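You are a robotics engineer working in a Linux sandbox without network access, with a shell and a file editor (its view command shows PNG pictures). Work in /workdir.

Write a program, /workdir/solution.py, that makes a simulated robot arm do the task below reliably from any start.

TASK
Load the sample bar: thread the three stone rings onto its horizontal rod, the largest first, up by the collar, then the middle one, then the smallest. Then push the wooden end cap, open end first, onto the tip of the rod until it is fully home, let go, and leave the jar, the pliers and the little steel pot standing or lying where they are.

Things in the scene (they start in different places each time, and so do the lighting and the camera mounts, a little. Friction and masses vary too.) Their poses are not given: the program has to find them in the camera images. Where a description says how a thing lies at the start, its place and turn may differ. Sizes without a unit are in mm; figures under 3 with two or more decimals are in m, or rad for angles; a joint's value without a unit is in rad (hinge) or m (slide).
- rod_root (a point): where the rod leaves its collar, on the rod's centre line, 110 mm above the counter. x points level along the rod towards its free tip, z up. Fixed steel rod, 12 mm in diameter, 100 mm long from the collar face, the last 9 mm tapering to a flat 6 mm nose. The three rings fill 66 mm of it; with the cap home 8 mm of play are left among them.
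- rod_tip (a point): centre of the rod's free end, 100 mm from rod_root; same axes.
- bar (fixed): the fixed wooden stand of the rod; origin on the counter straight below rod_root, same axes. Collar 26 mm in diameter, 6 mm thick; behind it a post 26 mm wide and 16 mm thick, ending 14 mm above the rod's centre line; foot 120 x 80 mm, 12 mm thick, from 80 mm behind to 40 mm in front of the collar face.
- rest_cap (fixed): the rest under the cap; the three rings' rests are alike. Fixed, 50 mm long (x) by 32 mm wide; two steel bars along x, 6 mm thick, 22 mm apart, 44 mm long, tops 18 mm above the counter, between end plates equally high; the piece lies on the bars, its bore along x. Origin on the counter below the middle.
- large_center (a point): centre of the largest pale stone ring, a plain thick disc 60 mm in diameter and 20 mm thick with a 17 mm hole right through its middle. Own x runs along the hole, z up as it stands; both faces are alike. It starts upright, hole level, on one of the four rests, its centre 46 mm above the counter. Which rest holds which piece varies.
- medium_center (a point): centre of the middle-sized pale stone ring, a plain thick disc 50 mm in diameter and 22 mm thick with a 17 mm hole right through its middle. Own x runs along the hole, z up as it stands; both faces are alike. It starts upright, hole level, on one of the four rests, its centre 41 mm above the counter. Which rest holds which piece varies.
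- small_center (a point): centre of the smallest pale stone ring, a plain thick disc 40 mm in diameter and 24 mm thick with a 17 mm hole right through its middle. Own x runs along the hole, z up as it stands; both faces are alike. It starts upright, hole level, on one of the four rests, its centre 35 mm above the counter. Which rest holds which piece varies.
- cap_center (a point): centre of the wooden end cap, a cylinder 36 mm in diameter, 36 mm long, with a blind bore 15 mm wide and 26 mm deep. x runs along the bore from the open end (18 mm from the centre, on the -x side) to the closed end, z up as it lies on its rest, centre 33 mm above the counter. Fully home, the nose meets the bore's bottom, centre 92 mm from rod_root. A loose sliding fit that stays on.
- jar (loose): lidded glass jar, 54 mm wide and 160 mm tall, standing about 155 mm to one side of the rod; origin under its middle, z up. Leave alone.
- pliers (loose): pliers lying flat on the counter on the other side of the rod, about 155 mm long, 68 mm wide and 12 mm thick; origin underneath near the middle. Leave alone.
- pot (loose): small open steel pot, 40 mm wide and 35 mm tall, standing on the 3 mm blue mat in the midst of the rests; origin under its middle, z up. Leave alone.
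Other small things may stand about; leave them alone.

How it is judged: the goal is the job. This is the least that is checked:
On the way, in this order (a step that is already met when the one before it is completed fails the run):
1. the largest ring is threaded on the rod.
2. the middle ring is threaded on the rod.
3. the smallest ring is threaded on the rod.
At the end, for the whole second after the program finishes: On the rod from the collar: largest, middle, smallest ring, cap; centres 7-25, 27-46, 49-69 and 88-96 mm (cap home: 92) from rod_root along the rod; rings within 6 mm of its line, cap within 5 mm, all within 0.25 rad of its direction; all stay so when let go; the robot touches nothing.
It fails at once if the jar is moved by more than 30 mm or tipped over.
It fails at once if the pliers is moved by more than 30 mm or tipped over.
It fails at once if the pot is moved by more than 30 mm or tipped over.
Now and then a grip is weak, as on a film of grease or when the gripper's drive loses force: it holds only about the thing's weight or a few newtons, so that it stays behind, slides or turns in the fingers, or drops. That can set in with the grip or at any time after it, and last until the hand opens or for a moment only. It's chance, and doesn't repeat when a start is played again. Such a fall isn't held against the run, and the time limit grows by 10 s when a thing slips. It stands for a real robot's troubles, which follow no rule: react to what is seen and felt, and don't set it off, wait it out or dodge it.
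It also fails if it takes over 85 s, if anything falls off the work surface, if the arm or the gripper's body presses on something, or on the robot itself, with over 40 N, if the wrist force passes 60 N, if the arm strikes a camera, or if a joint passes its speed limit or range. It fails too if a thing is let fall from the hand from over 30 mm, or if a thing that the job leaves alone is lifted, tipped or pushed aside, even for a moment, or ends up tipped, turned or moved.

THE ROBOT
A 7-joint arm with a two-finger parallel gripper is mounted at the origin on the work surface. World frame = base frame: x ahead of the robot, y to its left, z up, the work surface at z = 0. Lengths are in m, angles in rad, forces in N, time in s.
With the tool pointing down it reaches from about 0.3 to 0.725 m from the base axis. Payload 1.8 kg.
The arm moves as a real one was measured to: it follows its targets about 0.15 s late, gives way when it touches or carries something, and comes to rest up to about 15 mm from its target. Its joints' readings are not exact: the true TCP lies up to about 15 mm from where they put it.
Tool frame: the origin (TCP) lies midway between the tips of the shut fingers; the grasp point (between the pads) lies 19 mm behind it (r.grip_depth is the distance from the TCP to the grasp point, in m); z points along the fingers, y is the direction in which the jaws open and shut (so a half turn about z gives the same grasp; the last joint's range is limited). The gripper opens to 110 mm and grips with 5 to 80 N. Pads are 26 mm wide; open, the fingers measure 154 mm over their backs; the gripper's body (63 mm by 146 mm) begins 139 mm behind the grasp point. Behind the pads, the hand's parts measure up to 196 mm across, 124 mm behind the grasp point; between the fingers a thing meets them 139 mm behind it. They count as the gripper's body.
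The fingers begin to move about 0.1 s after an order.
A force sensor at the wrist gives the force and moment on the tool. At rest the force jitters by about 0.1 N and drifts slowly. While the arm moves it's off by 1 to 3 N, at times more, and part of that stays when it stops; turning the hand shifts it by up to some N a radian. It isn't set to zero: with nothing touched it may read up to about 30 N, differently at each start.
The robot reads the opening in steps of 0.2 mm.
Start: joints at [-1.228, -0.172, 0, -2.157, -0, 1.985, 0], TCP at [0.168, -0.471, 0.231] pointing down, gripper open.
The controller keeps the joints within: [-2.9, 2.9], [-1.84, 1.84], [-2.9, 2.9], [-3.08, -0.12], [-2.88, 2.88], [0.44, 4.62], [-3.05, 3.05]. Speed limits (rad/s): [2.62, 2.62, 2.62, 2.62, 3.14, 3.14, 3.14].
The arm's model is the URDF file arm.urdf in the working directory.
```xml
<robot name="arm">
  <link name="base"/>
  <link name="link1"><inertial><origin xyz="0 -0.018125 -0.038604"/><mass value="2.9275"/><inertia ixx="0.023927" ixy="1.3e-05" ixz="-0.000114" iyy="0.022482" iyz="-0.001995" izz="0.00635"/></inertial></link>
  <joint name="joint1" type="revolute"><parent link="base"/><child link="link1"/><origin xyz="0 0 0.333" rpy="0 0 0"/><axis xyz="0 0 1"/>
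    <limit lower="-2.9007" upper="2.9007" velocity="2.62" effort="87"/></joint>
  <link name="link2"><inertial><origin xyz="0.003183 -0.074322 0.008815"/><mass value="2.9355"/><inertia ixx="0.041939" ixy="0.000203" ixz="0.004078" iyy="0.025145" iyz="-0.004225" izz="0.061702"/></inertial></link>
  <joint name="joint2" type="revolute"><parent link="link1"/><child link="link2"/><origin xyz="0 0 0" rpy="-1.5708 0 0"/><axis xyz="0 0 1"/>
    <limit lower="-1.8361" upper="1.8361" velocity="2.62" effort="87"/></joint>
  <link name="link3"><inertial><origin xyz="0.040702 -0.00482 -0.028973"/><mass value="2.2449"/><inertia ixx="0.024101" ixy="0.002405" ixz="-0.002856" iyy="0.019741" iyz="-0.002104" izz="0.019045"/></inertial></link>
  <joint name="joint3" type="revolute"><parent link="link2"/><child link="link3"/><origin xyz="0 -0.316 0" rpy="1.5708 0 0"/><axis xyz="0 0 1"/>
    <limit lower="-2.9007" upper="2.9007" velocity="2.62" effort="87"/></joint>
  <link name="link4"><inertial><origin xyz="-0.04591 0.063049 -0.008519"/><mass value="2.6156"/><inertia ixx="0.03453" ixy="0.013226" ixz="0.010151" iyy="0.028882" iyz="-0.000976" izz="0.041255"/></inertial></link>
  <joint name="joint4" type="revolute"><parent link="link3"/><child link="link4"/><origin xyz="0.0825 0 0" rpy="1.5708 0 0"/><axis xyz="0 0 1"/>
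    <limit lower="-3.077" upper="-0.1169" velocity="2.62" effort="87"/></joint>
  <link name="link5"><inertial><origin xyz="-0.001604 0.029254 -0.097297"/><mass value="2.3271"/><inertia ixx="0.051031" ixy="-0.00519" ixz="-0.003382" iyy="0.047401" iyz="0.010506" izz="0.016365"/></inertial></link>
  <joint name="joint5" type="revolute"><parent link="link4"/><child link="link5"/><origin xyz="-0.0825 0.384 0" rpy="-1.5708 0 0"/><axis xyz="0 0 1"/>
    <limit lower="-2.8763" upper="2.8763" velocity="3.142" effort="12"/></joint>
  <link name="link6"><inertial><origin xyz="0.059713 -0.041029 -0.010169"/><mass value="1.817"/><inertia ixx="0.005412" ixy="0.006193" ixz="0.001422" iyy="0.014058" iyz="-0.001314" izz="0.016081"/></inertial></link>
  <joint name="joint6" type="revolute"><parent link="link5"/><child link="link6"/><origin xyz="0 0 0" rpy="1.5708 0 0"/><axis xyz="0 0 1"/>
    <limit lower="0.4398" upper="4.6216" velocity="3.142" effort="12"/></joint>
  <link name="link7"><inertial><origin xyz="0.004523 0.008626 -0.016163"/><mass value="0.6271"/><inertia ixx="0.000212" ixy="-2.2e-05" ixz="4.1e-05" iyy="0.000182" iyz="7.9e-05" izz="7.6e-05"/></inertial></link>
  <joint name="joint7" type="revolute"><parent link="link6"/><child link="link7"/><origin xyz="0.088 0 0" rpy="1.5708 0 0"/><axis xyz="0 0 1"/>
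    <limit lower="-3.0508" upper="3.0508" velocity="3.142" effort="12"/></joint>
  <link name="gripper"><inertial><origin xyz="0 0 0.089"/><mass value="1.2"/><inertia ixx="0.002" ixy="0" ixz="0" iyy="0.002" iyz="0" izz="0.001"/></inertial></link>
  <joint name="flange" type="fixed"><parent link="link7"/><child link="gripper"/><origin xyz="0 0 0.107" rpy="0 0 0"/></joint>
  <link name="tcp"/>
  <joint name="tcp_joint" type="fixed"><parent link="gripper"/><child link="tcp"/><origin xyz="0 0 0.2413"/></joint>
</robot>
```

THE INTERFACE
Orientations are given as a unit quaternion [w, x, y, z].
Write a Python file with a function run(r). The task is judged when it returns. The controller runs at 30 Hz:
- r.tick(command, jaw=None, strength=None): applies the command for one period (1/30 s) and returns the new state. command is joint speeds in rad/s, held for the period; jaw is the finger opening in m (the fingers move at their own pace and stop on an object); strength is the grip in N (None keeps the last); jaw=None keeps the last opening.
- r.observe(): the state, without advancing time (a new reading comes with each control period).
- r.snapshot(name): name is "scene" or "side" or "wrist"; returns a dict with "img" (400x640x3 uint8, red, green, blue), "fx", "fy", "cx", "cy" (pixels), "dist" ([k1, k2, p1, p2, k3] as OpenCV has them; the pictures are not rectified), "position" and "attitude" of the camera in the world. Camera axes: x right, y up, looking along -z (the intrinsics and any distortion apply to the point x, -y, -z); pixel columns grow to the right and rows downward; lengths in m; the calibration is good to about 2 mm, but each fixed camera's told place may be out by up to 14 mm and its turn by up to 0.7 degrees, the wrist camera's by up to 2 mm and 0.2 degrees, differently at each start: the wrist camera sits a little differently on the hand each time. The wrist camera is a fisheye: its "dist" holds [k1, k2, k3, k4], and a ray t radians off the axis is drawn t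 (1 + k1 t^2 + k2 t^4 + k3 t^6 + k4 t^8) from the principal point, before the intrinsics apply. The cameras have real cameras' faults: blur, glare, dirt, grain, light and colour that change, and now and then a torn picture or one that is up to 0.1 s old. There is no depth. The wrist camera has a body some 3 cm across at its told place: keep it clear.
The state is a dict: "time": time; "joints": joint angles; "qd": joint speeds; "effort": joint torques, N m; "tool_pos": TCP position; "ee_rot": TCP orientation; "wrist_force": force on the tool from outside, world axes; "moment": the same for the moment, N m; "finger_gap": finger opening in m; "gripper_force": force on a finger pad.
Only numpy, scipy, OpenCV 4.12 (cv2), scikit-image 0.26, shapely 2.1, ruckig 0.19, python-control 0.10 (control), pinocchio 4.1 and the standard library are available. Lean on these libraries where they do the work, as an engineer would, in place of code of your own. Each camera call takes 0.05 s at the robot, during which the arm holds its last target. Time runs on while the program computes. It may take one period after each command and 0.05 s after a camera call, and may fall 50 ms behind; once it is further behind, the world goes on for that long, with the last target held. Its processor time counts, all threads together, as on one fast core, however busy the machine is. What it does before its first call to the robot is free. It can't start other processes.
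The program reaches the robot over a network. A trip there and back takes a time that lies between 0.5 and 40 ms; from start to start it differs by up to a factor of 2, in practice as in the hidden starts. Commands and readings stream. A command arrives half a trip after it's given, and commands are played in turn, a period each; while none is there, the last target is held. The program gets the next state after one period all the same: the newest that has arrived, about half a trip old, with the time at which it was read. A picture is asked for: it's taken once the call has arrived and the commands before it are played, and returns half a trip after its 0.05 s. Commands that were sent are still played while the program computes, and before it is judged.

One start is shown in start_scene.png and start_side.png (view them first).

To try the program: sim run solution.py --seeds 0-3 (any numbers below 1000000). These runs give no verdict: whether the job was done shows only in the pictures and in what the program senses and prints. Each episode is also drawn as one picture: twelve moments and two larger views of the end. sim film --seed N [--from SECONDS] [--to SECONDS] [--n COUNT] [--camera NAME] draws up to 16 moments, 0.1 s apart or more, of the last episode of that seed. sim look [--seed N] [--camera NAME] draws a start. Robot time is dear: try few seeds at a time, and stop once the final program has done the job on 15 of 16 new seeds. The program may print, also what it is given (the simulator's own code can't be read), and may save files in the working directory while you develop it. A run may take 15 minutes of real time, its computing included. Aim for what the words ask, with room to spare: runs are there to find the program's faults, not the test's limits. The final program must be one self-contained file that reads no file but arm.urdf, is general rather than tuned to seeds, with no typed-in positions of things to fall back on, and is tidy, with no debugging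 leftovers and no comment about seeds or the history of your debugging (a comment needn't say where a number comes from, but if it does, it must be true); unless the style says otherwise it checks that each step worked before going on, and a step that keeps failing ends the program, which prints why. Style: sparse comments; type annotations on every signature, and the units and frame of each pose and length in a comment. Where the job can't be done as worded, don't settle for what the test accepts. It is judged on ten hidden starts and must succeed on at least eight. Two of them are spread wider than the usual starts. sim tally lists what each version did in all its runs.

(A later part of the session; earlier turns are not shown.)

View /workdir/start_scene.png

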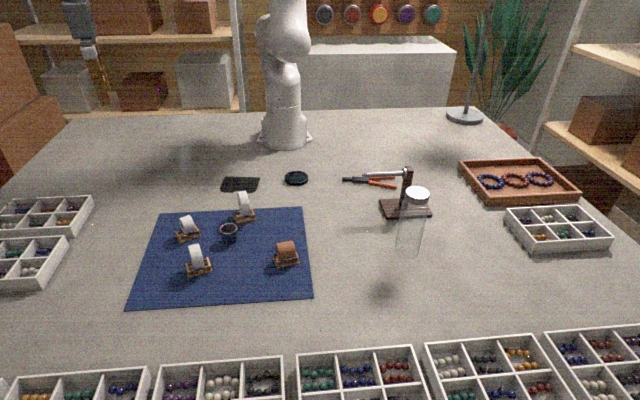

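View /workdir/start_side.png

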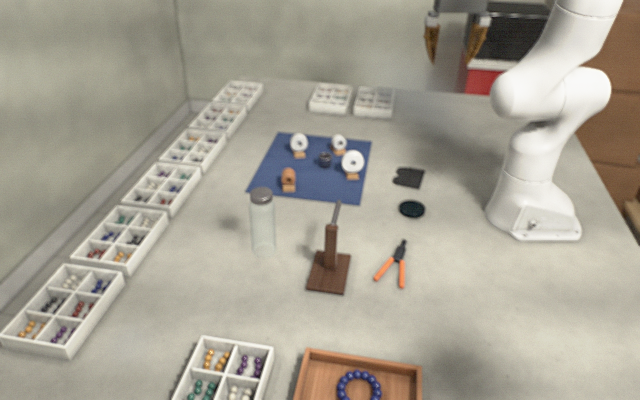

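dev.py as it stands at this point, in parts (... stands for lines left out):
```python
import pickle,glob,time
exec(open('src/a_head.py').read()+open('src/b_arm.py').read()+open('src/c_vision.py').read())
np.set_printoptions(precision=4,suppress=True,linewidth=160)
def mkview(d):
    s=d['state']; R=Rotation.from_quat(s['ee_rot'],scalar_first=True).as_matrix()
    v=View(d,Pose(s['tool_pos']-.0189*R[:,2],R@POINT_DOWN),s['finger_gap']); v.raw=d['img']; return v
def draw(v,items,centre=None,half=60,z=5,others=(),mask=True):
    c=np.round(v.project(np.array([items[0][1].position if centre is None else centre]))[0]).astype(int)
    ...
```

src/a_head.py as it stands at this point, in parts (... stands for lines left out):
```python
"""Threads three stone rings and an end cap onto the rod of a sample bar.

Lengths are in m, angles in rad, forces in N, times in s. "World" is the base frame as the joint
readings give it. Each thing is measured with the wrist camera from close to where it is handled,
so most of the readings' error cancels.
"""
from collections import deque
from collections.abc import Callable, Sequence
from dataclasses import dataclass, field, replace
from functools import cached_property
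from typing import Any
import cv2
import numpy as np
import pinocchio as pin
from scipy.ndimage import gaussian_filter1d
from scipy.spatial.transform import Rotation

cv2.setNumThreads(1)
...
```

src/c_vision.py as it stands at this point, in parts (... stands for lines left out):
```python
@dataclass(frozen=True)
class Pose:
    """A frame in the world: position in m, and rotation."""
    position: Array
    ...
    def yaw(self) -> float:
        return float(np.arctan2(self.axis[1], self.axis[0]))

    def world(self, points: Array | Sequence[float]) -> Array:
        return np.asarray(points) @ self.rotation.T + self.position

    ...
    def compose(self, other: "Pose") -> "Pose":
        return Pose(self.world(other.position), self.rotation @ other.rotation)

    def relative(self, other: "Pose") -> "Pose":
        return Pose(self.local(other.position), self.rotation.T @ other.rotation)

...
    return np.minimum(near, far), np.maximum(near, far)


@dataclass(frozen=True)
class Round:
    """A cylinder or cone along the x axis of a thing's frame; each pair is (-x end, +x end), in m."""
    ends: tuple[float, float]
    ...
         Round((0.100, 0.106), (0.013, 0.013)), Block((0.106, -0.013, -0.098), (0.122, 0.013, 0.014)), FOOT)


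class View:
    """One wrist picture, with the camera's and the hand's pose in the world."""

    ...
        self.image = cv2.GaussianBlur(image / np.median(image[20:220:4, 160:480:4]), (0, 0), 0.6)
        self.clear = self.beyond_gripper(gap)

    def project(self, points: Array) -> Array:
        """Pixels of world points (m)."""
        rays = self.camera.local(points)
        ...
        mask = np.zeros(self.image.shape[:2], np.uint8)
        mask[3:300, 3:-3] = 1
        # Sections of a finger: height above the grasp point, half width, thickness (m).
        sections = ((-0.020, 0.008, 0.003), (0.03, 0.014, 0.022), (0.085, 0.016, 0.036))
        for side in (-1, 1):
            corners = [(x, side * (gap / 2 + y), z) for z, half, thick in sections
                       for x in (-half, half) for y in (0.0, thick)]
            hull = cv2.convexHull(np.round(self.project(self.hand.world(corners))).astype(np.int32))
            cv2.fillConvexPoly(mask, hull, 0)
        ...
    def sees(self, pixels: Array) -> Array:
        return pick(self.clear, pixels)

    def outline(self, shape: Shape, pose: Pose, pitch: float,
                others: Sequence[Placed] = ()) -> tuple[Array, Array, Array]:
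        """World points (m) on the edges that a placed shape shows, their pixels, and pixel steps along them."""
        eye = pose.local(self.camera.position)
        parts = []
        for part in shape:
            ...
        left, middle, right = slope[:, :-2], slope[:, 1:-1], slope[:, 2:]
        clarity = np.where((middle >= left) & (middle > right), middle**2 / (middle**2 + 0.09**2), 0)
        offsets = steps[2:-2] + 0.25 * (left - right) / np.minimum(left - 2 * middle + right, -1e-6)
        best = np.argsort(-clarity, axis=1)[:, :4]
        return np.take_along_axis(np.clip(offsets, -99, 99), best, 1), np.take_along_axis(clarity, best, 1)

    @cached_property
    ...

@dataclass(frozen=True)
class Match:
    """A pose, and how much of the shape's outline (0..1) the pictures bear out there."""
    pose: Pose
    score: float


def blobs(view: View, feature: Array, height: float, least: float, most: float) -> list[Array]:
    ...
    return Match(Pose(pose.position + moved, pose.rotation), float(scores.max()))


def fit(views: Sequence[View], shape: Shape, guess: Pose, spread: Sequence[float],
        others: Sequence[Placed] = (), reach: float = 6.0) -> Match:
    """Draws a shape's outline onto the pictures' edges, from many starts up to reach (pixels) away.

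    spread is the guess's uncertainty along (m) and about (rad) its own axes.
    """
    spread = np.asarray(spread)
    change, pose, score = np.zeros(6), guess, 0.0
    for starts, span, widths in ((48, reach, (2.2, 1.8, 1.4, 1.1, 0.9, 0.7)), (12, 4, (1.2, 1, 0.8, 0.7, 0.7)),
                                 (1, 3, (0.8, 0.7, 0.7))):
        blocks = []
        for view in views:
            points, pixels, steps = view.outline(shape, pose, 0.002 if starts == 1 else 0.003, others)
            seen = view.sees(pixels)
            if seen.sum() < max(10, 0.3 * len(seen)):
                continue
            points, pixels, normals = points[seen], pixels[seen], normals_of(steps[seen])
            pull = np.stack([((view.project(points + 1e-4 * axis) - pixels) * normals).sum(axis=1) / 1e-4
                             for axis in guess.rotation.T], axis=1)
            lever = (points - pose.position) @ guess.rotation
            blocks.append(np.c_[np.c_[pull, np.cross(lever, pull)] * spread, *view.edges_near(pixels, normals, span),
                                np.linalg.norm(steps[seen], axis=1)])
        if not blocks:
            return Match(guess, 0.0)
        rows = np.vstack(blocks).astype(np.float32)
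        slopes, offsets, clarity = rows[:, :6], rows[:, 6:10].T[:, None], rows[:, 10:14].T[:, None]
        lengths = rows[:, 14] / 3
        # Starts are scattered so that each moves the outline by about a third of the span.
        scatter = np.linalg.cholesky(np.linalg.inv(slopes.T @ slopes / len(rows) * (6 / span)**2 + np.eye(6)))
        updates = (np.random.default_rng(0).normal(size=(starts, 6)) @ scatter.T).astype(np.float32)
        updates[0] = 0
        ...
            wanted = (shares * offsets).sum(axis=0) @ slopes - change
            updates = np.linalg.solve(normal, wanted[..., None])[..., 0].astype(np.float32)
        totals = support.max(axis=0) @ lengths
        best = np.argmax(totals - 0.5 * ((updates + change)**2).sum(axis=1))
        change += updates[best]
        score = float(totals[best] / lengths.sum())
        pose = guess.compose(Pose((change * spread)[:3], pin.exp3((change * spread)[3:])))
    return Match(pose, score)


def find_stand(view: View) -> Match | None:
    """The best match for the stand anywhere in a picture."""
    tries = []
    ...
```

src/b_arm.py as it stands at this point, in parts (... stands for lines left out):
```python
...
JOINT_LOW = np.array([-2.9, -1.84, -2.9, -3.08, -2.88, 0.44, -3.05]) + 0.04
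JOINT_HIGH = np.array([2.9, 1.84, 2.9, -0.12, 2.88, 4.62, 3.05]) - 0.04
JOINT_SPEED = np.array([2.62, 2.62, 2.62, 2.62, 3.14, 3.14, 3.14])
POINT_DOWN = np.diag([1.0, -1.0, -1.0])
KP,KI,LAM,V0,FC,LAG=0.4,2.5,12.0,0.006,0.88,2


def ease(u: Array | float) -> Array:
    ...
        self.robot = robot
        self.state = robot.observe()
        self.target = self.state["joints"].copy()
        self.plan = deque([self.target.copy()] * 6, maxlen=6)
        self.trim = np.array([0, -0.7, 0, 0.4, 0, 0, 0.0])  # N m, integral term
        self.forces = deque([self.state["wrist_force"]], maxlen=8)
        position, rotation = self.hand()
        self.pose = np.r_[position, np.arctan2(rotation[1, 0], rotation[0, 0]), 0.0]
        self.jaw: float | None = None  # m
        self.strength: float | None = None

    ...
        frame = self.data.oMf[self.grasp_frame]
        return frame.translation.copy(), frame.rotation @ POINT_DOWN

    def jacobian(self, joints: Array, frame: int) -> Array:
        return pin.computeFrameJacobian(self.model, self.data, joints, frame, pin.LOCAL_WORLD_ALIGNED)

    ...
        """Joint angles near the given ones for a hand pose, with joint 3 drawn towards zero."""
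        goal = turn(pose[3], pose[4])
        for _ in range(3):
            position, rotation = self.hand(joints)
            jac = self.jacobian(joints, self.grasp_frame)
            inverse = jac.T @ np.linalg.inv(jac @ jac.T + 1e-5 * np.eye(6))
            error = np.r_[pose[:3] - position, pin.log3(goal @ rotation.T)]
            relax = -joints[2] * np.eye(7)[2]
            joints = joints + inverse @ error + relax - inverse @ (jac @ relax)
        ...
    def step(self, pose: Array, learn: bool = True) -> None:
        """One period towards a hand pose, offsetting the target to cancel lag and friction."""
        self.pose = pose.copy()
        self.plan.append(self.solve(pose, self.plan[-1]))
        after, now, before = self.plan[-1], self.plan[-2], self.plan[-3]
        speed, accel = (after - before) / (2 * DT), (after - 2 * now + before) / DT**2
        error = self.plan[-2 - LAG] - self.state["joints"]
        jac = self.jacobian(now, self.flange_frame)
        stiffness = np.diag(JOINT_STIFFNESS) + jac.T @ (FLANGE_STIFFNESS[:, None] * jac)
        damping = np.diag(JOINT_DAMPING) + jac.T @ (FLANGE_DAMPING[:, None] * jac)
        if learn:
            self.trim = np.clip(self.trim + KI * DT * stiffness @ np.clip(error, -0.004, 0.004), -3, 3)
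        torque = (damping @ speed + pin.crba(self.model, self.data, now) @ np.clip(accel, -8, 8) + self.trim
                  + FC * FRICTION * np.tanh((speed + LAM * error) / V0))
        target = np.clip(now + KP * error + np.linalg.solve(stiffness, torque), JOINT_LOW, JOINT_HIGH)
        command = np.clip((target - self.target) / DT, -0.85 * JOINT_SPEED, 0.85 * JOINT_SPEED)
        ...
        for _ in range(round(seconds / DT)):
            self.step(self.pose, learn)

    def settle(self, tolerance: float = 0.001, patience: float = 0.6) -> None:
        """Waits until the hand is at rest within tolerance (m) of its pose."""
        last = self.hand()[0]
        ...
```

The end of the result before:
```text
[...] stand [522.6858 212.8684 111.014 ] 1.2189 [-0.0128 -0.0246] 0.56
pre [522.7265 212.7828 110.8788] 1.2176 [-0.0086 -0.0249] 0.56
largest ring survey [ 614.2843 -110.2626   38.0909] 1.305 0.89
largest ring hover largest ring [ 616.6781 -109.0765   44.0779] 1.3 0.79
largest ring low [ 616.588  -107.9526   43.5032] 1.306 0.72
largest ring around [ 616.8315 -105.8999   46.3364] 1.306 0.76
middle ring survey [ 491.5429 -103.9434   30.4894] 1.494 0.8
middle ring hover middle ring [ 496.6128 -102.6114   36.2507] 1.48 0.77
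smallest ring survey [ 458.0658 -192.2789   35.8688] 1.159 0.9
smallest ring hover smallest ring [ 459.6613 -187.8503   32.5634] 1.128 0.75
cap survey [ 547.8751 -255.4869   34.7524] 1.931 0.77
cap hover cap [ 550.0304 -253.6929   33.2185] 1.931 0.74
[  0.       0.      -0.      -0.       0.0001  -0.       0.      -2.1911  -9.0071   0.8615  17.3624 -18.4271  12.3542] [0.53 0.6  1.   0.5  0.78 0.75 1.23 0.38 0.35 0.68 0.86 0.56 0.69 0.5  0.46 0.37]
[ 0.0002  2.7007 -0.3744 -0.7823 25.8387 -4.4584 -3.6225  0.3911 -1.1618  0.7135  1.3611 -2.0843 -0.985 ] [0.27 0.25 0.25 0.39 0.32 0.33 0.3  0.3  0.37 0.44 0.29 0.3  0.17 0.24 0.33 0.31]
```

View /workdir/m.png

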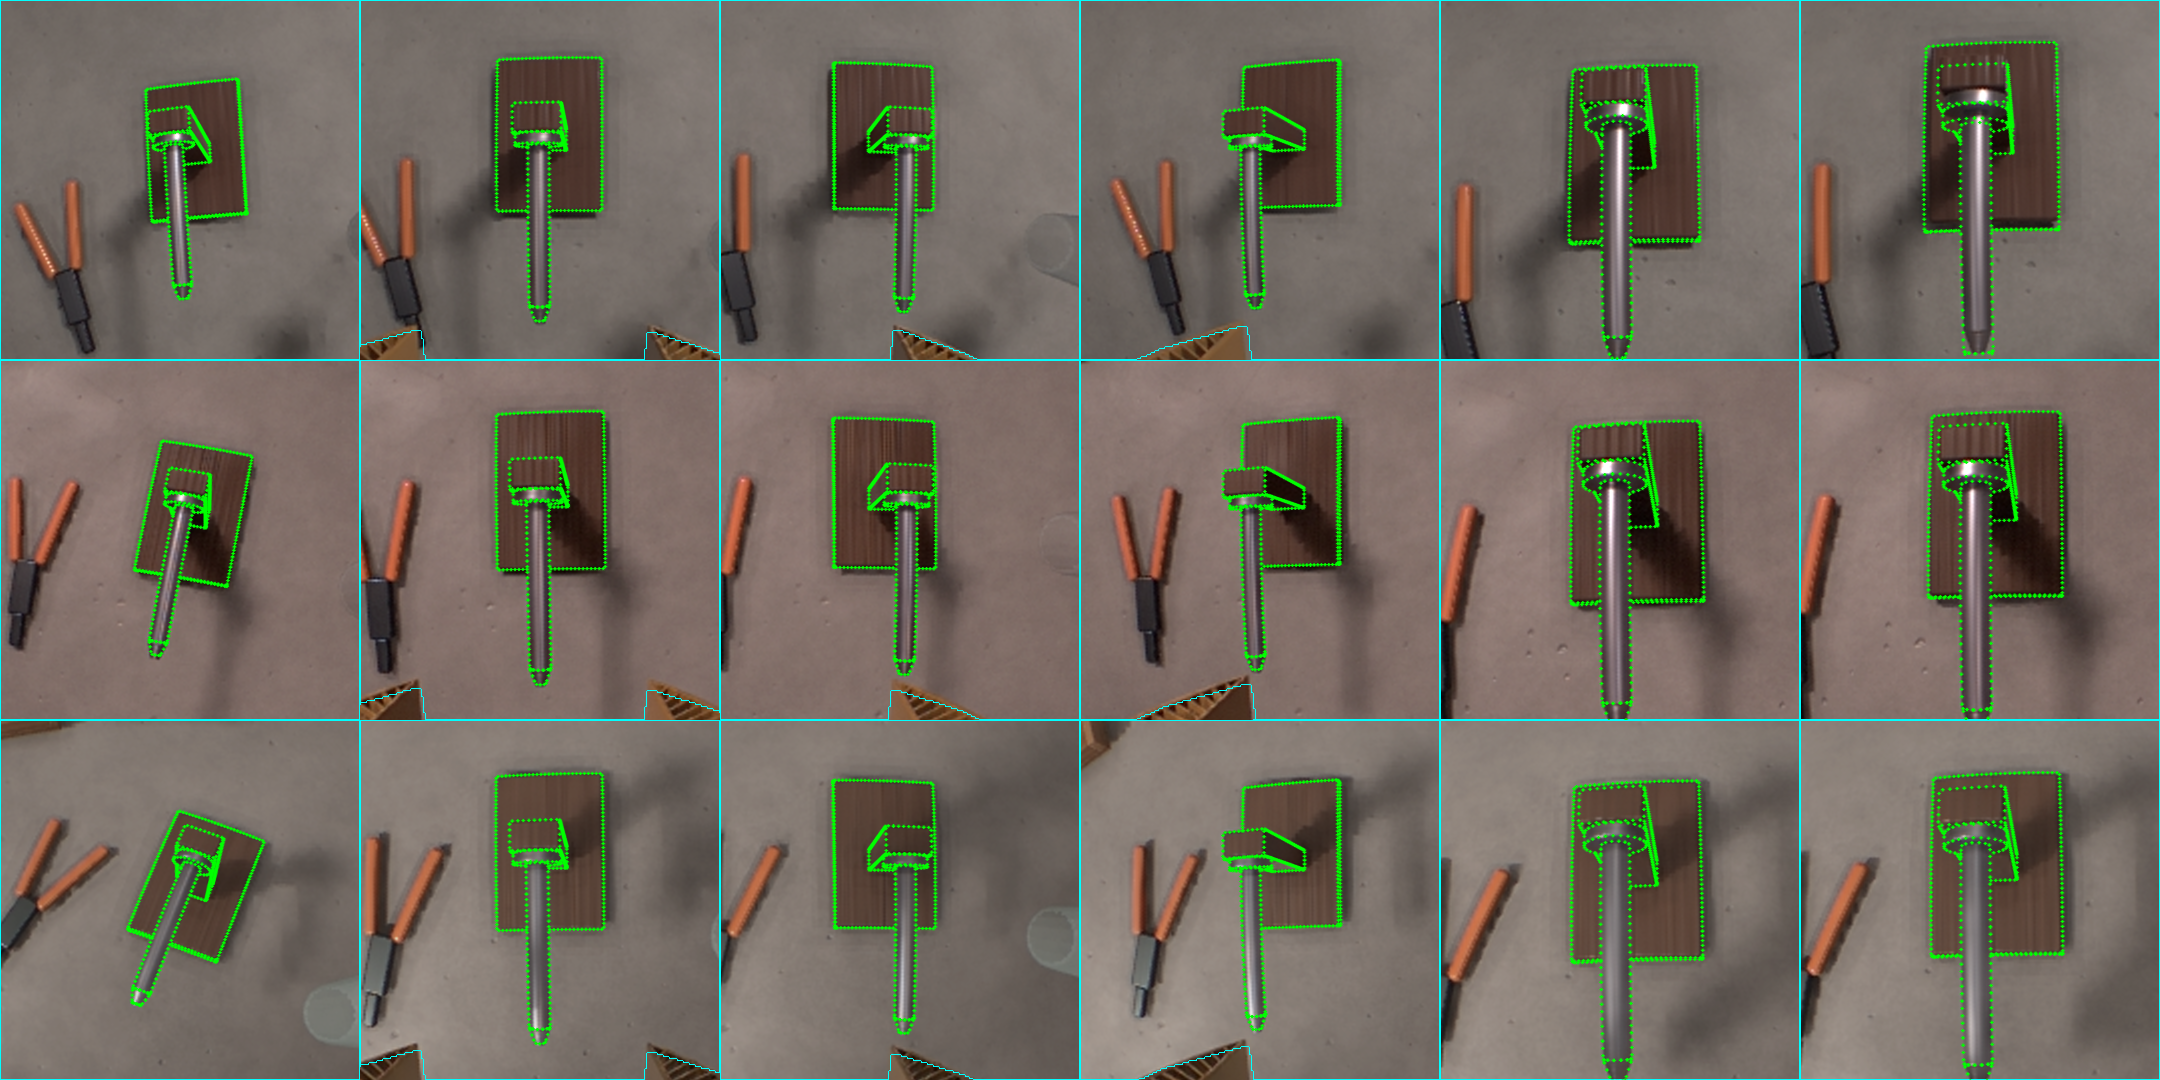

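```bash
cd /workdir; python3 - <<'E'
import re
h=open('src/a_head.py').read()
h=h.replace("from scipy.ndimage import gaussian_filter1d\n","from scipy.optimize import least_squares, linear_sum_assignment\n")
h=h.replace('''"World" is the base frame as the joint
readings give it. Each thing is measured with the wrist camera from close to where it is handled,
so most of the readings' error cancels.''','''"World" is the robot's base frame.
Everything is found with the wrist camera, by fitting known shapes to the pictures' edges. The same
fits, of things whose heights are known, calibrate the joint readings and the camera's mount.''')
v=open('src/c_vision.py').read()
i=v.index('@dataclass(frozen=True)\nclass Pose'); j=v.index('def line(')
h+=v[i:j]; v=v[j:]
h=h.replace('''    def world(self''','''    @property
    def pitch(self) -> float:
        return float(np.arctan2(-self.axis[2], np.hypot(*self.axis[:2])))

    def world(self''')
h=h.replace('''    def relative(self''','''    def shifted(self, x: float, y: float = 0.0, z: float = 0.0) -> "Pose":
        """This frame moved along its own axes (m)."""
        return Pose(self.world([x, y, z]), self.rotation)

    def relative(self''')
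open('src/a_head.py','w').write(h)

a=open('src/b_arm.py').read()
a=a.replace("KP,KI,LAM,V0,FC,LAG=0.4,2.5,12.0,0.006,0.88,2\n","")
a=a.replace('''        self.trim =''','''        self.offsets = np.zeros(7)  # rad, true joint angles less their readings
        self.blend = np.zeros(7)  # rad, the offsets as eased into the motion
        self.trim =''',1)
a=a.replace('''        position, rotation = self.hand()
        self.pose = np.r_[position, np.arctan2(rotation[1, 0], rotation[0, 0]), 0.0]
''','''        self.pose = np.r_[self.hand().position, self.hand().yaw, 0.0]
''')
i=a.index('    def hand('); j=a.index('    def jacobian')
a=a[:i]+'''    def forward(self, joints: Array) -> Pose:
        """The hand's frame in the world: at the grasp point, z towards the wrist."""
        pin.framesForwardKinematics(self.model, self.data, joints)
        frame = self.data.oMf[self.grasp_frame]
        return Pose(frame.translation.copy(), frame.rotation @ FLIP)

    def hand(self) -> Pose:
        return self.forward(self.state["joints"] + self.offsets)

'''+a[j:]
a=a.replace("position, rotation = self.hand(joints)","hand = self.forward(joints + self.blend)").replace("pose[:3] - position, pin.log3(goal @ rotation.T)","pose[:3] - hand.position, pin.log3(goal @ hand.rotation.T)")
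a=a.replace("        self.plan.append(","        self.blend += np.clip(0.25 * (self.offsets - self.blend), -0.002, 0.002)\n        self.plan.append(")
a=a.replace("error = self.plan[-2 - LAG] - self","error = 0.7 * before + 0.3 * self.plan[-4] - self").replace("KI *","2.5 *").replace("FC * FRICTION * np.tanh((speed + LAM * error) / V0)","0.88 * FRICTION * np.tanh((speed + 12 * error) / 0.006)").replace("KP *","0.4 *").replace("* 6, maxlen=6","* 4, maxlen=4")
a=a.replace("POINT_DOWN = ","FLIP = ")
i=a.index('    def settle('); j=a.index('    def move')
a=a[:i]+'''    def settle(self, tolerance: float, patience: float = 0.7) -> None:
        """Waits, up to patience (s), until the hand is at rest within tolerance (m) of its pose."""
        trail = [self.hand().position]
        for _ in range(round(patience / DT)):
            self.step(self.pose)
            trail.append(self.hand().position)
            if (len(trail) > 3 and np.linalg.norm(trail[-1] - trail[-4]) < 0.0004
                    and np.linalg.norm(trail[-1] - self.pose[:3]) < tolerance):
                return

'''+a[j:]
open('src/b_arm.py','w').write(a)

v=v.replace("POINT_DOWN","FLIP")
i=v.index('class View:'); j=v.index('    def project')
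v=v[:i]+'''class Rig:
    """Estimates the joints' offsets, the camera's mount and the poses of things that stand level."""

    def __init__(self, arm: Arm) -> None:
        self.arm = arm
        self.errors = np.zeros(13)  # joint offsets (rad), then the mount's shift (m) and turn (rad)
        self.things: dict[str, Pose] = {}
        self.sightings: list[tuple[str, View, Pose, Array]] = []

    def camera(self, view: "View", errors: Array) -> Pose:
        mount = view.mount.compose(Pose(errors[7:10], pin.exp3(errors[10:])))
        return self.arm.forward(view.joints + errors[:7]).compose(mount)

    def note(self, name: str, view: "View", match: "Match", depth_error: float) -> None:
        """Records a fit; depth_error (m) allows for bias in the apparent size."""
        ray = match.pose.local(view.camera.position)
        ray = np.r_[ray / np.linalg.norm(ray), 0, 0, 0]
        covariance = np.linalg.inv(match.information + np.diag([1e2] * 3 + [1.0] * 3))
        step = covariance @ match.pull
        covariance += np.diag([0.0003] * 3 + [0.003] * 3)**2 + depth_error**2 * np.outer(ray, ray)
        seen = view.camera.relative(match.pose.compose(Pose(step[:3], pin.exp3(step[3:]))))
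        self.sightings.append((name, view, seen, np.linalg.inv(np.linalg.cholesky(covariance))))

    def solve(self) -> None:
        names = sorted({name for name, *_ in self.sightings})
        prior = np.repeat([0.015, 0.001, 0.002], [7, 3, 3])

        def poses(values: Array) -> dict[str, Pose]:
            return {name: Pose(self.things[name].position + [x, y, 0], pin.exp3(yaw * UP) @ self.things[name].rotation)
                    for name, (x, y, yaw) in zip(names, values[13:].reshape(-1, 3))}

        def residuals(values: Array) -> Array:
            things, rows = poses(values), [values[:13] / prior]
            cameras = {view: self.camera(view, values[:13]) for view in {entry[1] for entry in self.sightings}}
            for name, view, seen, whiten in self.sightings:
                miss = seen.relative(cameras[view].relative(things[name]))
                rows.append(whiten @ np.r_[miss.position, pin.log3(miss.rotation)])
            return np.concatenate(rows)

        values = least_squares(residuals, np.r_[self.errors, np.zeros(3 * len(names))], x_scale=0.01,
                               loss="soft_l1", f_scale=2.0, max_nfev=6, ftol=1e-2).x
        self.things.update(poses(values))
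        self.errors = values[:13]
        self.arm.offsets = values[:7]


class View:
    """One wrist picture; camera and hand are their frames in the world."""

    def __init__(self, shot: dict[str, Any], state: dict[str, Any], rig: Rig) -> None:
        attitude = Rotation.from_quat(shot["attitude"], scalar_first=True).as_matrix()
        self.joints = state["joints"]
        self.mount = rig.arm.forward(self.joints).relative(Pose(np.array(shot["position"]), attitude @ FLIP))
        self.place(rig)
        self.matrix = np.array([[shot["fx"], 0, shot["cx"]], [0, shot["fy"], shot["cy"]], [0, 0, 1.0]])
        self.lens = np.asarray(shot["dist"], float)
        image = shot["img"].astype(np.float32)
        self.image = cv2.GaussianBlur(image / max(1.0, float(np.median(image[20:220:4, 160:480:4]))), (0, 0), 0.6)
        self.clear = self.beyond_gripper(state["finger_gap"])

    def place(self, rig: Rig) -> None:
        self.camera = rig.camera(self, rig.errors)
        self.hand = rig.arm.forward(self.joints + rig.arm.offsets)

'''+v[j:]
v=v.replace("((-0.020, 0.008, 0.003), (0.03, 0.014, 0.022), (0.085, 0.016, 0.036))","((-0.020, 0.011, 0.003), (0.03, 0.015, 0.022), (0.085, 0.016, 0.036))")
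v=v.replace("for x in (-half, half) for y in (0.0, thick)]","for x in (-half, half) for y in (0.002, thick)]")
v=v.replace('''there."""
    pose: Pose
    score: float
''','''there.

    information and pull are the edges' normal equations for a step along (m) and about (rad) its axes.
    """
    pose: Pose
    score: float
    information: Array | None = None
    pull: Array | None = None
''')
v=v.replace('''    return Match(pose, score)
''','''    return Match(pose, score, (normal[0] - np.eye(6)) / np.outer(spread, spread), change / spread)
''').replace("change, pose, score = np.zeros(6), guess, 0.0","change, pose = np.zeros(6), guess")
v=v.replace("def fit(views: Sequence[View],","def fit(view: View,")
i=v.index("        blocks = []\n"); j=v.index("        # Starts are")
v=v[:i]+'''        points, pixels, steps = view.outline(shape, pose, 0.002 if starts == 1 else 0.003, others)
        seen = view.sees(pixels)
        if seen.sum() < max(10, 0.3 * len(seen)):
            return Match(guess, 0.0)
        points, pixels, normals = points[seen], pixels[seen], normals_of(steps[seen])
        lengths = np.linalg.norm(steps[seen], axis=1).astype(np.float32) / 3
        shift = np.stack([((view.project(points + 1e-4 * axis) - pixels) * normals).sum(axis=1) / 1e-4
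                          for axis in guess.rotation.T], axis=1)
        slopes = (np.c_[shift, np.cross((points - pose.position) @ guess.rotation, shift)] * spread).astype(np.float32)
        offsets, clarity = (table.T[:, None].astype(np.float32) for table in view.edges_near(pixels, normals, span))
'''+v[j:]
v=v.replace("len(rows) * (6","len(points) * (6").replace("onto the pictures' edges","onto the picture's edges").replace("the pictures bear out","the picture bears out")
i=v.index('def find_stand')
v=v[:i]+'''def best(matches: Iterable[Match]) -> Match:
    return max(matches, key=lambda match: match.score, default=Match(Pose(np.zeros(3), np.eye(3)), 0.0))


def fit_stand(view: View, guess: Pose) -> Match:
    """Fits the stand from a rough guess; its long edges say little about its place along the rod."""
    return best(fit(view, STAND, guess.shifted(x), [0.008, 0.008, 0.008, 0.02, 0.02, 0.05], reach=7)
                for x in (-0.012, -0.006, 0, 0.006, 0.012))


def find_stand(view: View) -> Match:
    """The best match for the stand anywhere in a picture."""
    tries = [slide(view, view.brownness, [FOOT], Pose(point, turn(yaw)).shifted(-0.12, 0, 0.098), 0.035, 0.3)
             for point in blobs(view, view.brownness, 0.012, 0.02, 0.13)[:5] for yaw in np.arange(0, np.pi, np.pi / 18)]
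    half_turn = Pose(np.array([0.24, 0, 0]), turn(np.pi))
    rough = best(fit(view, STAND, pose, [0.02, 0.02, 0.008, 0.02, 0.02, 0.15], reach=10)
                 for match in sorted(tries, key=lambda match: -match.score)[:2]
                 for pose in (match.pose, match.pose.compose(half_turn)))
    return fit_stand(view, rough.pose) if rough.score else rough


def colour_of(view: View, piece: Piece) -> Array:
    return 1.3 * view.redness if piece is CAP else view.paleness


def piece_blobs(view: View, piece: Piece, height: float) -> list[Array]:
    return blobs(view, colour_of(view, piece), height, 0.014, 0.08)


def match_piece(view: View, piece: Piece, guesses: Sequence[Pose], on_rest: bool) -> Match:
    """Judges rough guesses by colour and by edges, and refines the best."""
    tries = [slide(view, colour_of(view, piece), piece.shape, guess, 0.014, 0.2) for guess in guesses]
    shape = [*piece.shape, *piece.rest] if on_rest and piece is CAP else piece.shape
    matches = []
    for rough in sorted(tries, key=lambda match: -match.score)[:6 if piece is CAP else 2]:
        tilt = 0.02 if on_rest else 0.2
        fine = fit(view, shape, rough.pose, [0.004, 0.004, 0.004, 1e-4, tilt, 0.2], reach=4)
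        matches.append(Match(fine.pose, (rough.score + fine.score) / 2))
    return best(matches)


def upright(point: Array, height: float) -> list[Pose]:
    """Guesses with a level bore, over a world point (m)."""
    return [Pose(np.r_[point[:2], height], turn(yaw)) for yaw in np.arange(0, np.pi, np.pi / 12)]


def find_on_rests(view: View) -> dict[Piece, Match]:
    """The best matches for the four pieces on their rests, each in a place of its own."""
    cap = best(match_piece(view, CAP, upright(point, CAP.rest_height), True)
               for point in piece_blobs(view, CAP, 0.04)[:2])
    points = [point for point in piece_blobs(view, RINGS[0], 0.05)
              if np.linalg.norm(point - cap.pose.position) > 0.04][:5]
    table = [[match_piece(view, ring, upright(point, ring.rest_height), True) for point in points] for ring in RINGS]
    rows, columns = linear_sum_assignment([[-match.score for match in row] for row in table])
    return {CAP: cap} | {RINGS[row]: table[row][column] for row, column in zip(rows, columns)}


def bore_contrast(view: View, pose: Pose) -> float:
    """Brightness of the middle of the cap's leading face as a share of that around it."""
    middle, around = (pick(view.image, view.project(pose.world(circle(CAP.length / 2, radius, 0.001)[:, :3]))).mean()
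                      for radius in (0.004, 0.013))
    return float(middle / around)


'''
v=v.replace("best = np.argsort(-clarity","top = np.argsort(-clarity").replace("99), best, 1), np.take_along_axis(clarity, best, 1)","99), top, 1), np.take_along_axis(clarity, top, 1)")
v=v.replace("best = np.argmax(totals","winner = np.argmax(totals").replace("updates[best]","updates[winner]").replace("totals[best]","totals[winner]")
open('src/c_vision.py','w').write(v)
h=open('src/a_head.py').read().replace("Callable, Sequence","Callable, Iterable, Sequence").replace("dataclass, field, replace","dataclass")
open('src/a_head.py','w').write(h)
E
cat > dev.py <<'E'
import pickle,glob,time,sys
exec(''.join(open(f'src/{n}.py').read() for n in ('a_head','b_arm','c_vision')))
np.set_printoptions(precision=4,suppress=True,linewidth=160)
class Rb:
    grip_depth=.0189
    def observe(s): return dict(joints=np.array([-1.228,-.172,0,-2.157,0,1.985,0]),wrist_force=np.zeros(3))
def mkview(d,rig):
    v=View(d,d['state'],rig); v.raw=d['img']; return v
def draw(v,items,centre=None,half=60,z=5,others=(),mask=True,text=''):
    c=np.round(v.project(np.array([items[0][1].position if centre is None else centre]))[0]).astype(int)
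    raw=v.raw[...,::-1].astype(np.float32); raw=np.clip(raw*110/np.median(raw[20:220,160:480]),0,255).astype(np.uint8)
    A=np.array([[z,0,z*(half-c[0])],[0,z,z*(half-c[1])]],float); n=int(2*half*z)
    im=cv2.warpAffine(raw,A,(n,n),flags=cv2.INTER_CUBIC)
    if mask:
        m=cv2.warpAffine(v.clear.astype(np.uint8),A,(n,n),flags=cv2.INTER_NEAREST); cv2.drawContours(im,cv2.findContours(m,cv2.RETR_LIST,cv2.CHAIN_APPROX_NONE)[0],-1,(255,255,0))
    for sh,p in items:
        for x in v.outline(sh,p,.004,others)[1]: cv2.circle(im,tuple(np.round((A@np.r_[x,1])*16).astype(int)),14,(0,255,0),-1,cv2.LINE_AA,4)
    cv2.putText(im,text,(3,14),0,.45,(0,255,255))
    return im
def grid(ims,n):
    ims=list(ims)+[np.zeros_like(ims[0])]*(-len(ims)%n)
    return np.vstack([np.hstack(ims[i:i+n]) for i in range(0,len(ims),n)])
E
cat > t5.py <<'E'
exec(open('dev.py').read())
ims=[]
for f in sorted(glob.glob('data/p2*')):
    log,shots,P,S=pickle.load(open(f,'rb')); rig=Rig(Arm(Rb())); V=[mkview(d,rig) for d in shots]; W={d['tag']:v for d,v in zip(shots,V)}
    t=time.time(); found=find_on_rests(V[0]); print('T',time.time()-t,[(p.name,round(m.score,2)) for p,m in found.items()])
    for p,m in found.items():
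        rig.things[p.name]=Pose(np.r_[m.pose.position[:2],p.rest_height],turn(m.pose.yaw)); rig.note(p.name,V[0],fit(V[0],p.shape,m.pose,[.003,.003,.003,1e-4,.02,.05],reach=3),.008)
    t=time.time(); m=find_stand(V[1]); print('T',time.time()-t); rig.things['stand']=Pose(np.r_[m.pose.position[:2],.11],turn(m.pose.yaw)); rig.note('stand',V[1],m,.003)
    for k in (3,4,5):
        t=time.time(); V[k].place(rig); m=fit_stand(V[k],rig.things['stand']); rig.note('stand',V[k],m,.002); t1=time.time(); rig.solve(); print('T',round(t1-t,2),round(time.time()-t1,2),round(m.score,2),rig.errors*1e3,rig.things['stand'].position*1e3)
    for d,v in zip(shots,V):
        v.place(rig)
        if d['tag'] in('stand0','stand','pre'):
            m=fit(v,STAND,rig.things['stand'],[.003,.003,.003,.01,.01,.02],reach=4); r=rig.things['stand'].relative(m.pose); print(d['tag'],r.position*1e3,pin.log3(r.rotation)*1e3,round(m.score,2))
        for p in PIECES:
            if d['tag']=='hover '+p.name or (p is RINGS[0] and d['tag'] in('low','around','closed')):
                m=fit(v,p.shape,rig.things[p.name],[.003,.003,.0005,1e-4,.01,.05],reach=5); r=rig.things[p.name].relative(m.pose); print(d['tag'],r.position*1e3,pin.log3(r.rotation)*1e3,round(m.score,2),bore_contrast(v,m.pose) if p is CAP else '')
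                ims.append(draw(v,[(p.shape,m.pose)],half=45,z=3))
                if d['tag']=='closed': held=v.hand.relative(m.pose); print('held',held.position*1e3)
        if d['tag'] in('lifted','pre'):
            m=fit(v,RINGS[0].shape,v.hand.compose(held),[.005,.002,.005,1e-4,.2,.02]); h=v.hand.relative(m.pose); print(d['tag'],h.position*1e3,h.pitch,h.yaw,m.score); ims.append(draw(v,[(RINGS[0].shape,m.pose)],half=45,z=3))
cv2.imwrite('m.png',grid(ims,9))
E
export OMP_NUM_THREADS=1 OPENBLAS_NUM_THREADS=1; python3 t5.py
```

View /workdir/m.png

```text
T 0.8139846324920654 [('cap', 0.72), ('largest ring', 0.95), ('middle ring', 0.52), ('smallest ring', 0.86)]
T 0.8533370494842529
T 0.18 0.04 0.57 [-0.      4.0701 -4.7369 -2.3935 27.8243  0.0403 -4.2798  0.0322 -0.0518  0.0063  0.586   0.0973 -0.0606] [496.1752 169.4478 110.    ]
T 0.18 0.02 0.59 [ 0.      3.2482 -5.3932 -4.4208 28.5387 -3.7749 -7.1654  0.0366  0.0325 -0.0383  0.5235 -0.0163 -0.1445] [493.4633 168.7218 110.    ]
T 0.17 0.03 0.61 [ 0.      3.2389 -2.0118 -4.4683 28.8277 -3.778  -9.2249  0.0573 -0.0103  0.0963  1.1678  0.0541 -0.1643] [492.8754 170.5292 110.    ]
stand0 [ 0.1912  0.0493 -0.7473] [-1.7444  1.6326  1.6774] 0.6
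stand [ 0.1102  0.3365 -2.9827] [-0.2361 -1.3856 -3.2627] 0.63
stand [-0.2545 -0.529  -1.6946] [ 9.9822  1.0911 -3.1443] 0.56
stand [-0.0804  0.6607 -1.2249] [-9.0793 -1.5932  0.9334] 0.59
stand [-0.0774 -0.0376  0.6295] [0.3463 7.4557 0.433 ] 0.61
hover cap [-0.0498  0.0429 -0.0518] [-0.     -0.8287  3.0266] 0.64 0.9011688232421875
hover smallest ring [0. 0. 0.] [ 0.  0. -0.] 0.0 
hover middle ring [ 0.6062  0.7639 -0.0581] [ 0.    -1.735  1.217] 0.74 
hover largest ring [-1.0175  0.543  -0.1339] [-0.      7.9045  8.4724] 0.78 
low [-1.2503  0.8454 -0.2412] [-0.     11.6021  8.6122] 0.78 
around [-1.5802  1.0198 -0.3233] [-0.     12.1077  7.6914] 0.78 
closed [-1.6452  2.5562 -0.2375] [-0.     13.2426  4.0079] 0.76 
held [2.5628 1.6642 3.7599]
lifted [-0.3851  1.5839 -3.7042] -0.0012432231407682294 -0.008982546423923517 0.7948927879333496
pre [ 1.4711  0.7215 -5.6536] [-7.2227 -1.2298 -2.5522] 0.6
pre [ 1.007   1.9493 -0.5805] 0.027360556554515456 -0.006514632010580623 0.7079667448997498
T 0.7737290859222412 [('cap', 0.76), ('largest ring', 0.88), ('middle ring', 0.74), ('smallest ring', 0.79)]
T 0.7589879035949707
T 0.17 0.04 0.72 [ 0.      2.7521 -7.7995 -0.1715 24.8229 -4.5377 -5.7117 -0.1215  0.114   0.0121  0.4162 -0.4632 -0.1823] [516.2944 173.1005 110.    ]
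T 0.17 0.02 0.65 [ -0.017   -5.6015 -22.054   -8.1319  23.1513  -4.3814  -5.547   -0.0115  -0.0212  -0.0028   0.4982  -0.1344  -0.1266] [516.5287 165.0218 110.    ]
T 0.17 0.03 0.61 [ -0.      -4.0383 -16.1954  -6.8933  24.5832  -6.3677  -8.6311  -0.0813   0.0987   0.1094   0.9554  -0.5902  -0.2705] [514.7198 168.3248 110.    ]
stand0 [-0.1563  0.2447 -1.6255] [-1.288   0.6648 -0.3151] 0.61
stand [-0.3469 -0.2664 -0.5484] [-9.037  -0.6636  2.4379] 0.62
stand [ 0.1137 -0.2058  0.6073] [1.494  1.0851 0.4365] 0.72
stand [-0.6123  1.4797 -3.5942] [ 1.8317 -1.556  -1.2603] 0.64
stand [ 0.0822 -0.1125  0.9581] [-9.8238  6.0748  0.3432] 0.61
hover cap [ 2.058  -1.2461 -0.0211] [-0.      0.7916  0.5051] 0.68 0.8691481947898865
hover smallest ring [-0.5306  1.5086 -0.0484] [-0.      7.0991 41.8002] 0.69 
hover middle ring [-2.3441  0.3158 -0.1545] [ 0.     12.296  -4.3961] 0.76 
hover largest ring [ 0.068  -0.8808 -0.0801] [-0.      7.8294  3.7083] 0.84 
low [-0.2386 -0.9533 -0.1172] [-0.     10.5428  2.092 ] 0.82 
around [-0.4915 -0.8201 -0.0926] [-0.     12.3958  4.5446] 0.79 
closed [-0.8242 -0.9777 -0.206 ] [-0.     11.0394  0.7773] 0.8 
held [0.8852 1.0381 1.8086]
lifted [0.522  1.0504 0.6813] 0.012538584213389761 0.0016666763198660887 0.774345874786377
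pre [-0.1738 -0.1777  0.4875] [-4.8735  4.9189 -1.0531] 0.6
pre [-0.4085  1.4786 -1.335 ] 0.0204615505385417 -0.00415154272005289 0.7306950092315674
T 0.8123698234558105 [('cap', 0.8), ('largest ring', 0.93), ('middle ring', 0.85), ('smallest ring', 0.85)]
T 0.6826584339141846
T 0.17 0.04 0.63 [-2.4166 -0.6864 -4.7494 -0.7845 24.4914 -9.0479 -2.242   0.0816 -0.0401 -0.1821  0.0653 -0.8935 -0.4788] [520.3456 211.2645 110.    ]
T 0.17 0.03 0.61 [-0.     -1.264  -8.471  -3.1474 26.9876 -6.3927 -7.9086  0.2091 -0.1294 -0.1248  0.2158 -0.32   -0.2711] [520.3536 211.7318 110.    ]
T 0.17 0.03 0.56 [ 0.     -0.8934 -4.6983 -3.3093 27.5718 -6.2655 -9.4879  0.2497  0.006  -0.139   0.3653 -0.6601 -0.3968] [519.2597 213.7868 110.    ]
stand0 [-0.2508  0.271  -1.4149] [ 0.3513 -1.7561 -3.2066] 0.47
stand [-0.145   0.0827 -0.972 ] [-2.3198 -0.533  -1.0969] 0.57
stand [-0.0721 -0.5612 -0.8357] [-0.1312 -1.9531  4.1282] 0.63
stand [-0.282   1.0706 -2.5291] [-3.1808  2.7318  3.5955] 0.6
stand [ 0.023  -0.0546  0.2535] [-4.5758  2.2743 -1.47  ] 0.56
hover cap [-1.5198  0.3025  0.0012] [-0.     -1.8137 -5.3956] 0.74 0.9133998155593872
hover smallest ring [ 0.4613  0.194  -0.0301] [ -0.      -1.4757 -30.7518] 0.74 
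hover middle ring [-0.4423 -0.2802 -0.1165] [  0.       3.1499 -16.7635] 0.74 
hover largest ring [-1.225   0.2025 -0.1114] [ 0.      8.0546 -8.6096] 0.77 
low [-1.578   0.0992 -0.2135] [ 0.     10.8403 -3.3438] 0.7 
around [-1.8564  0.1742 -0.1583] [ 0.      9.5194 -4.7994] 0.75 
closed [-1.9692  1.0155 -0.2717] [  0.       6.9229 -11.6551] 0.73 
held [2.1833 1.4163 4.8963]
lifted [0.7142 1.4699 1.0462] 0.012890445376419025 -0.0034961989945283068 0.7201108932495117
pre [-0.107   0.0073 -0.0638] [-4.5009 -1.486  -3.1476] 0.56
pre [ 0.2329  2.2317 -2.261 ] 0.012777245672248147 -0.0069554340895477875 0.6614053845405579
```

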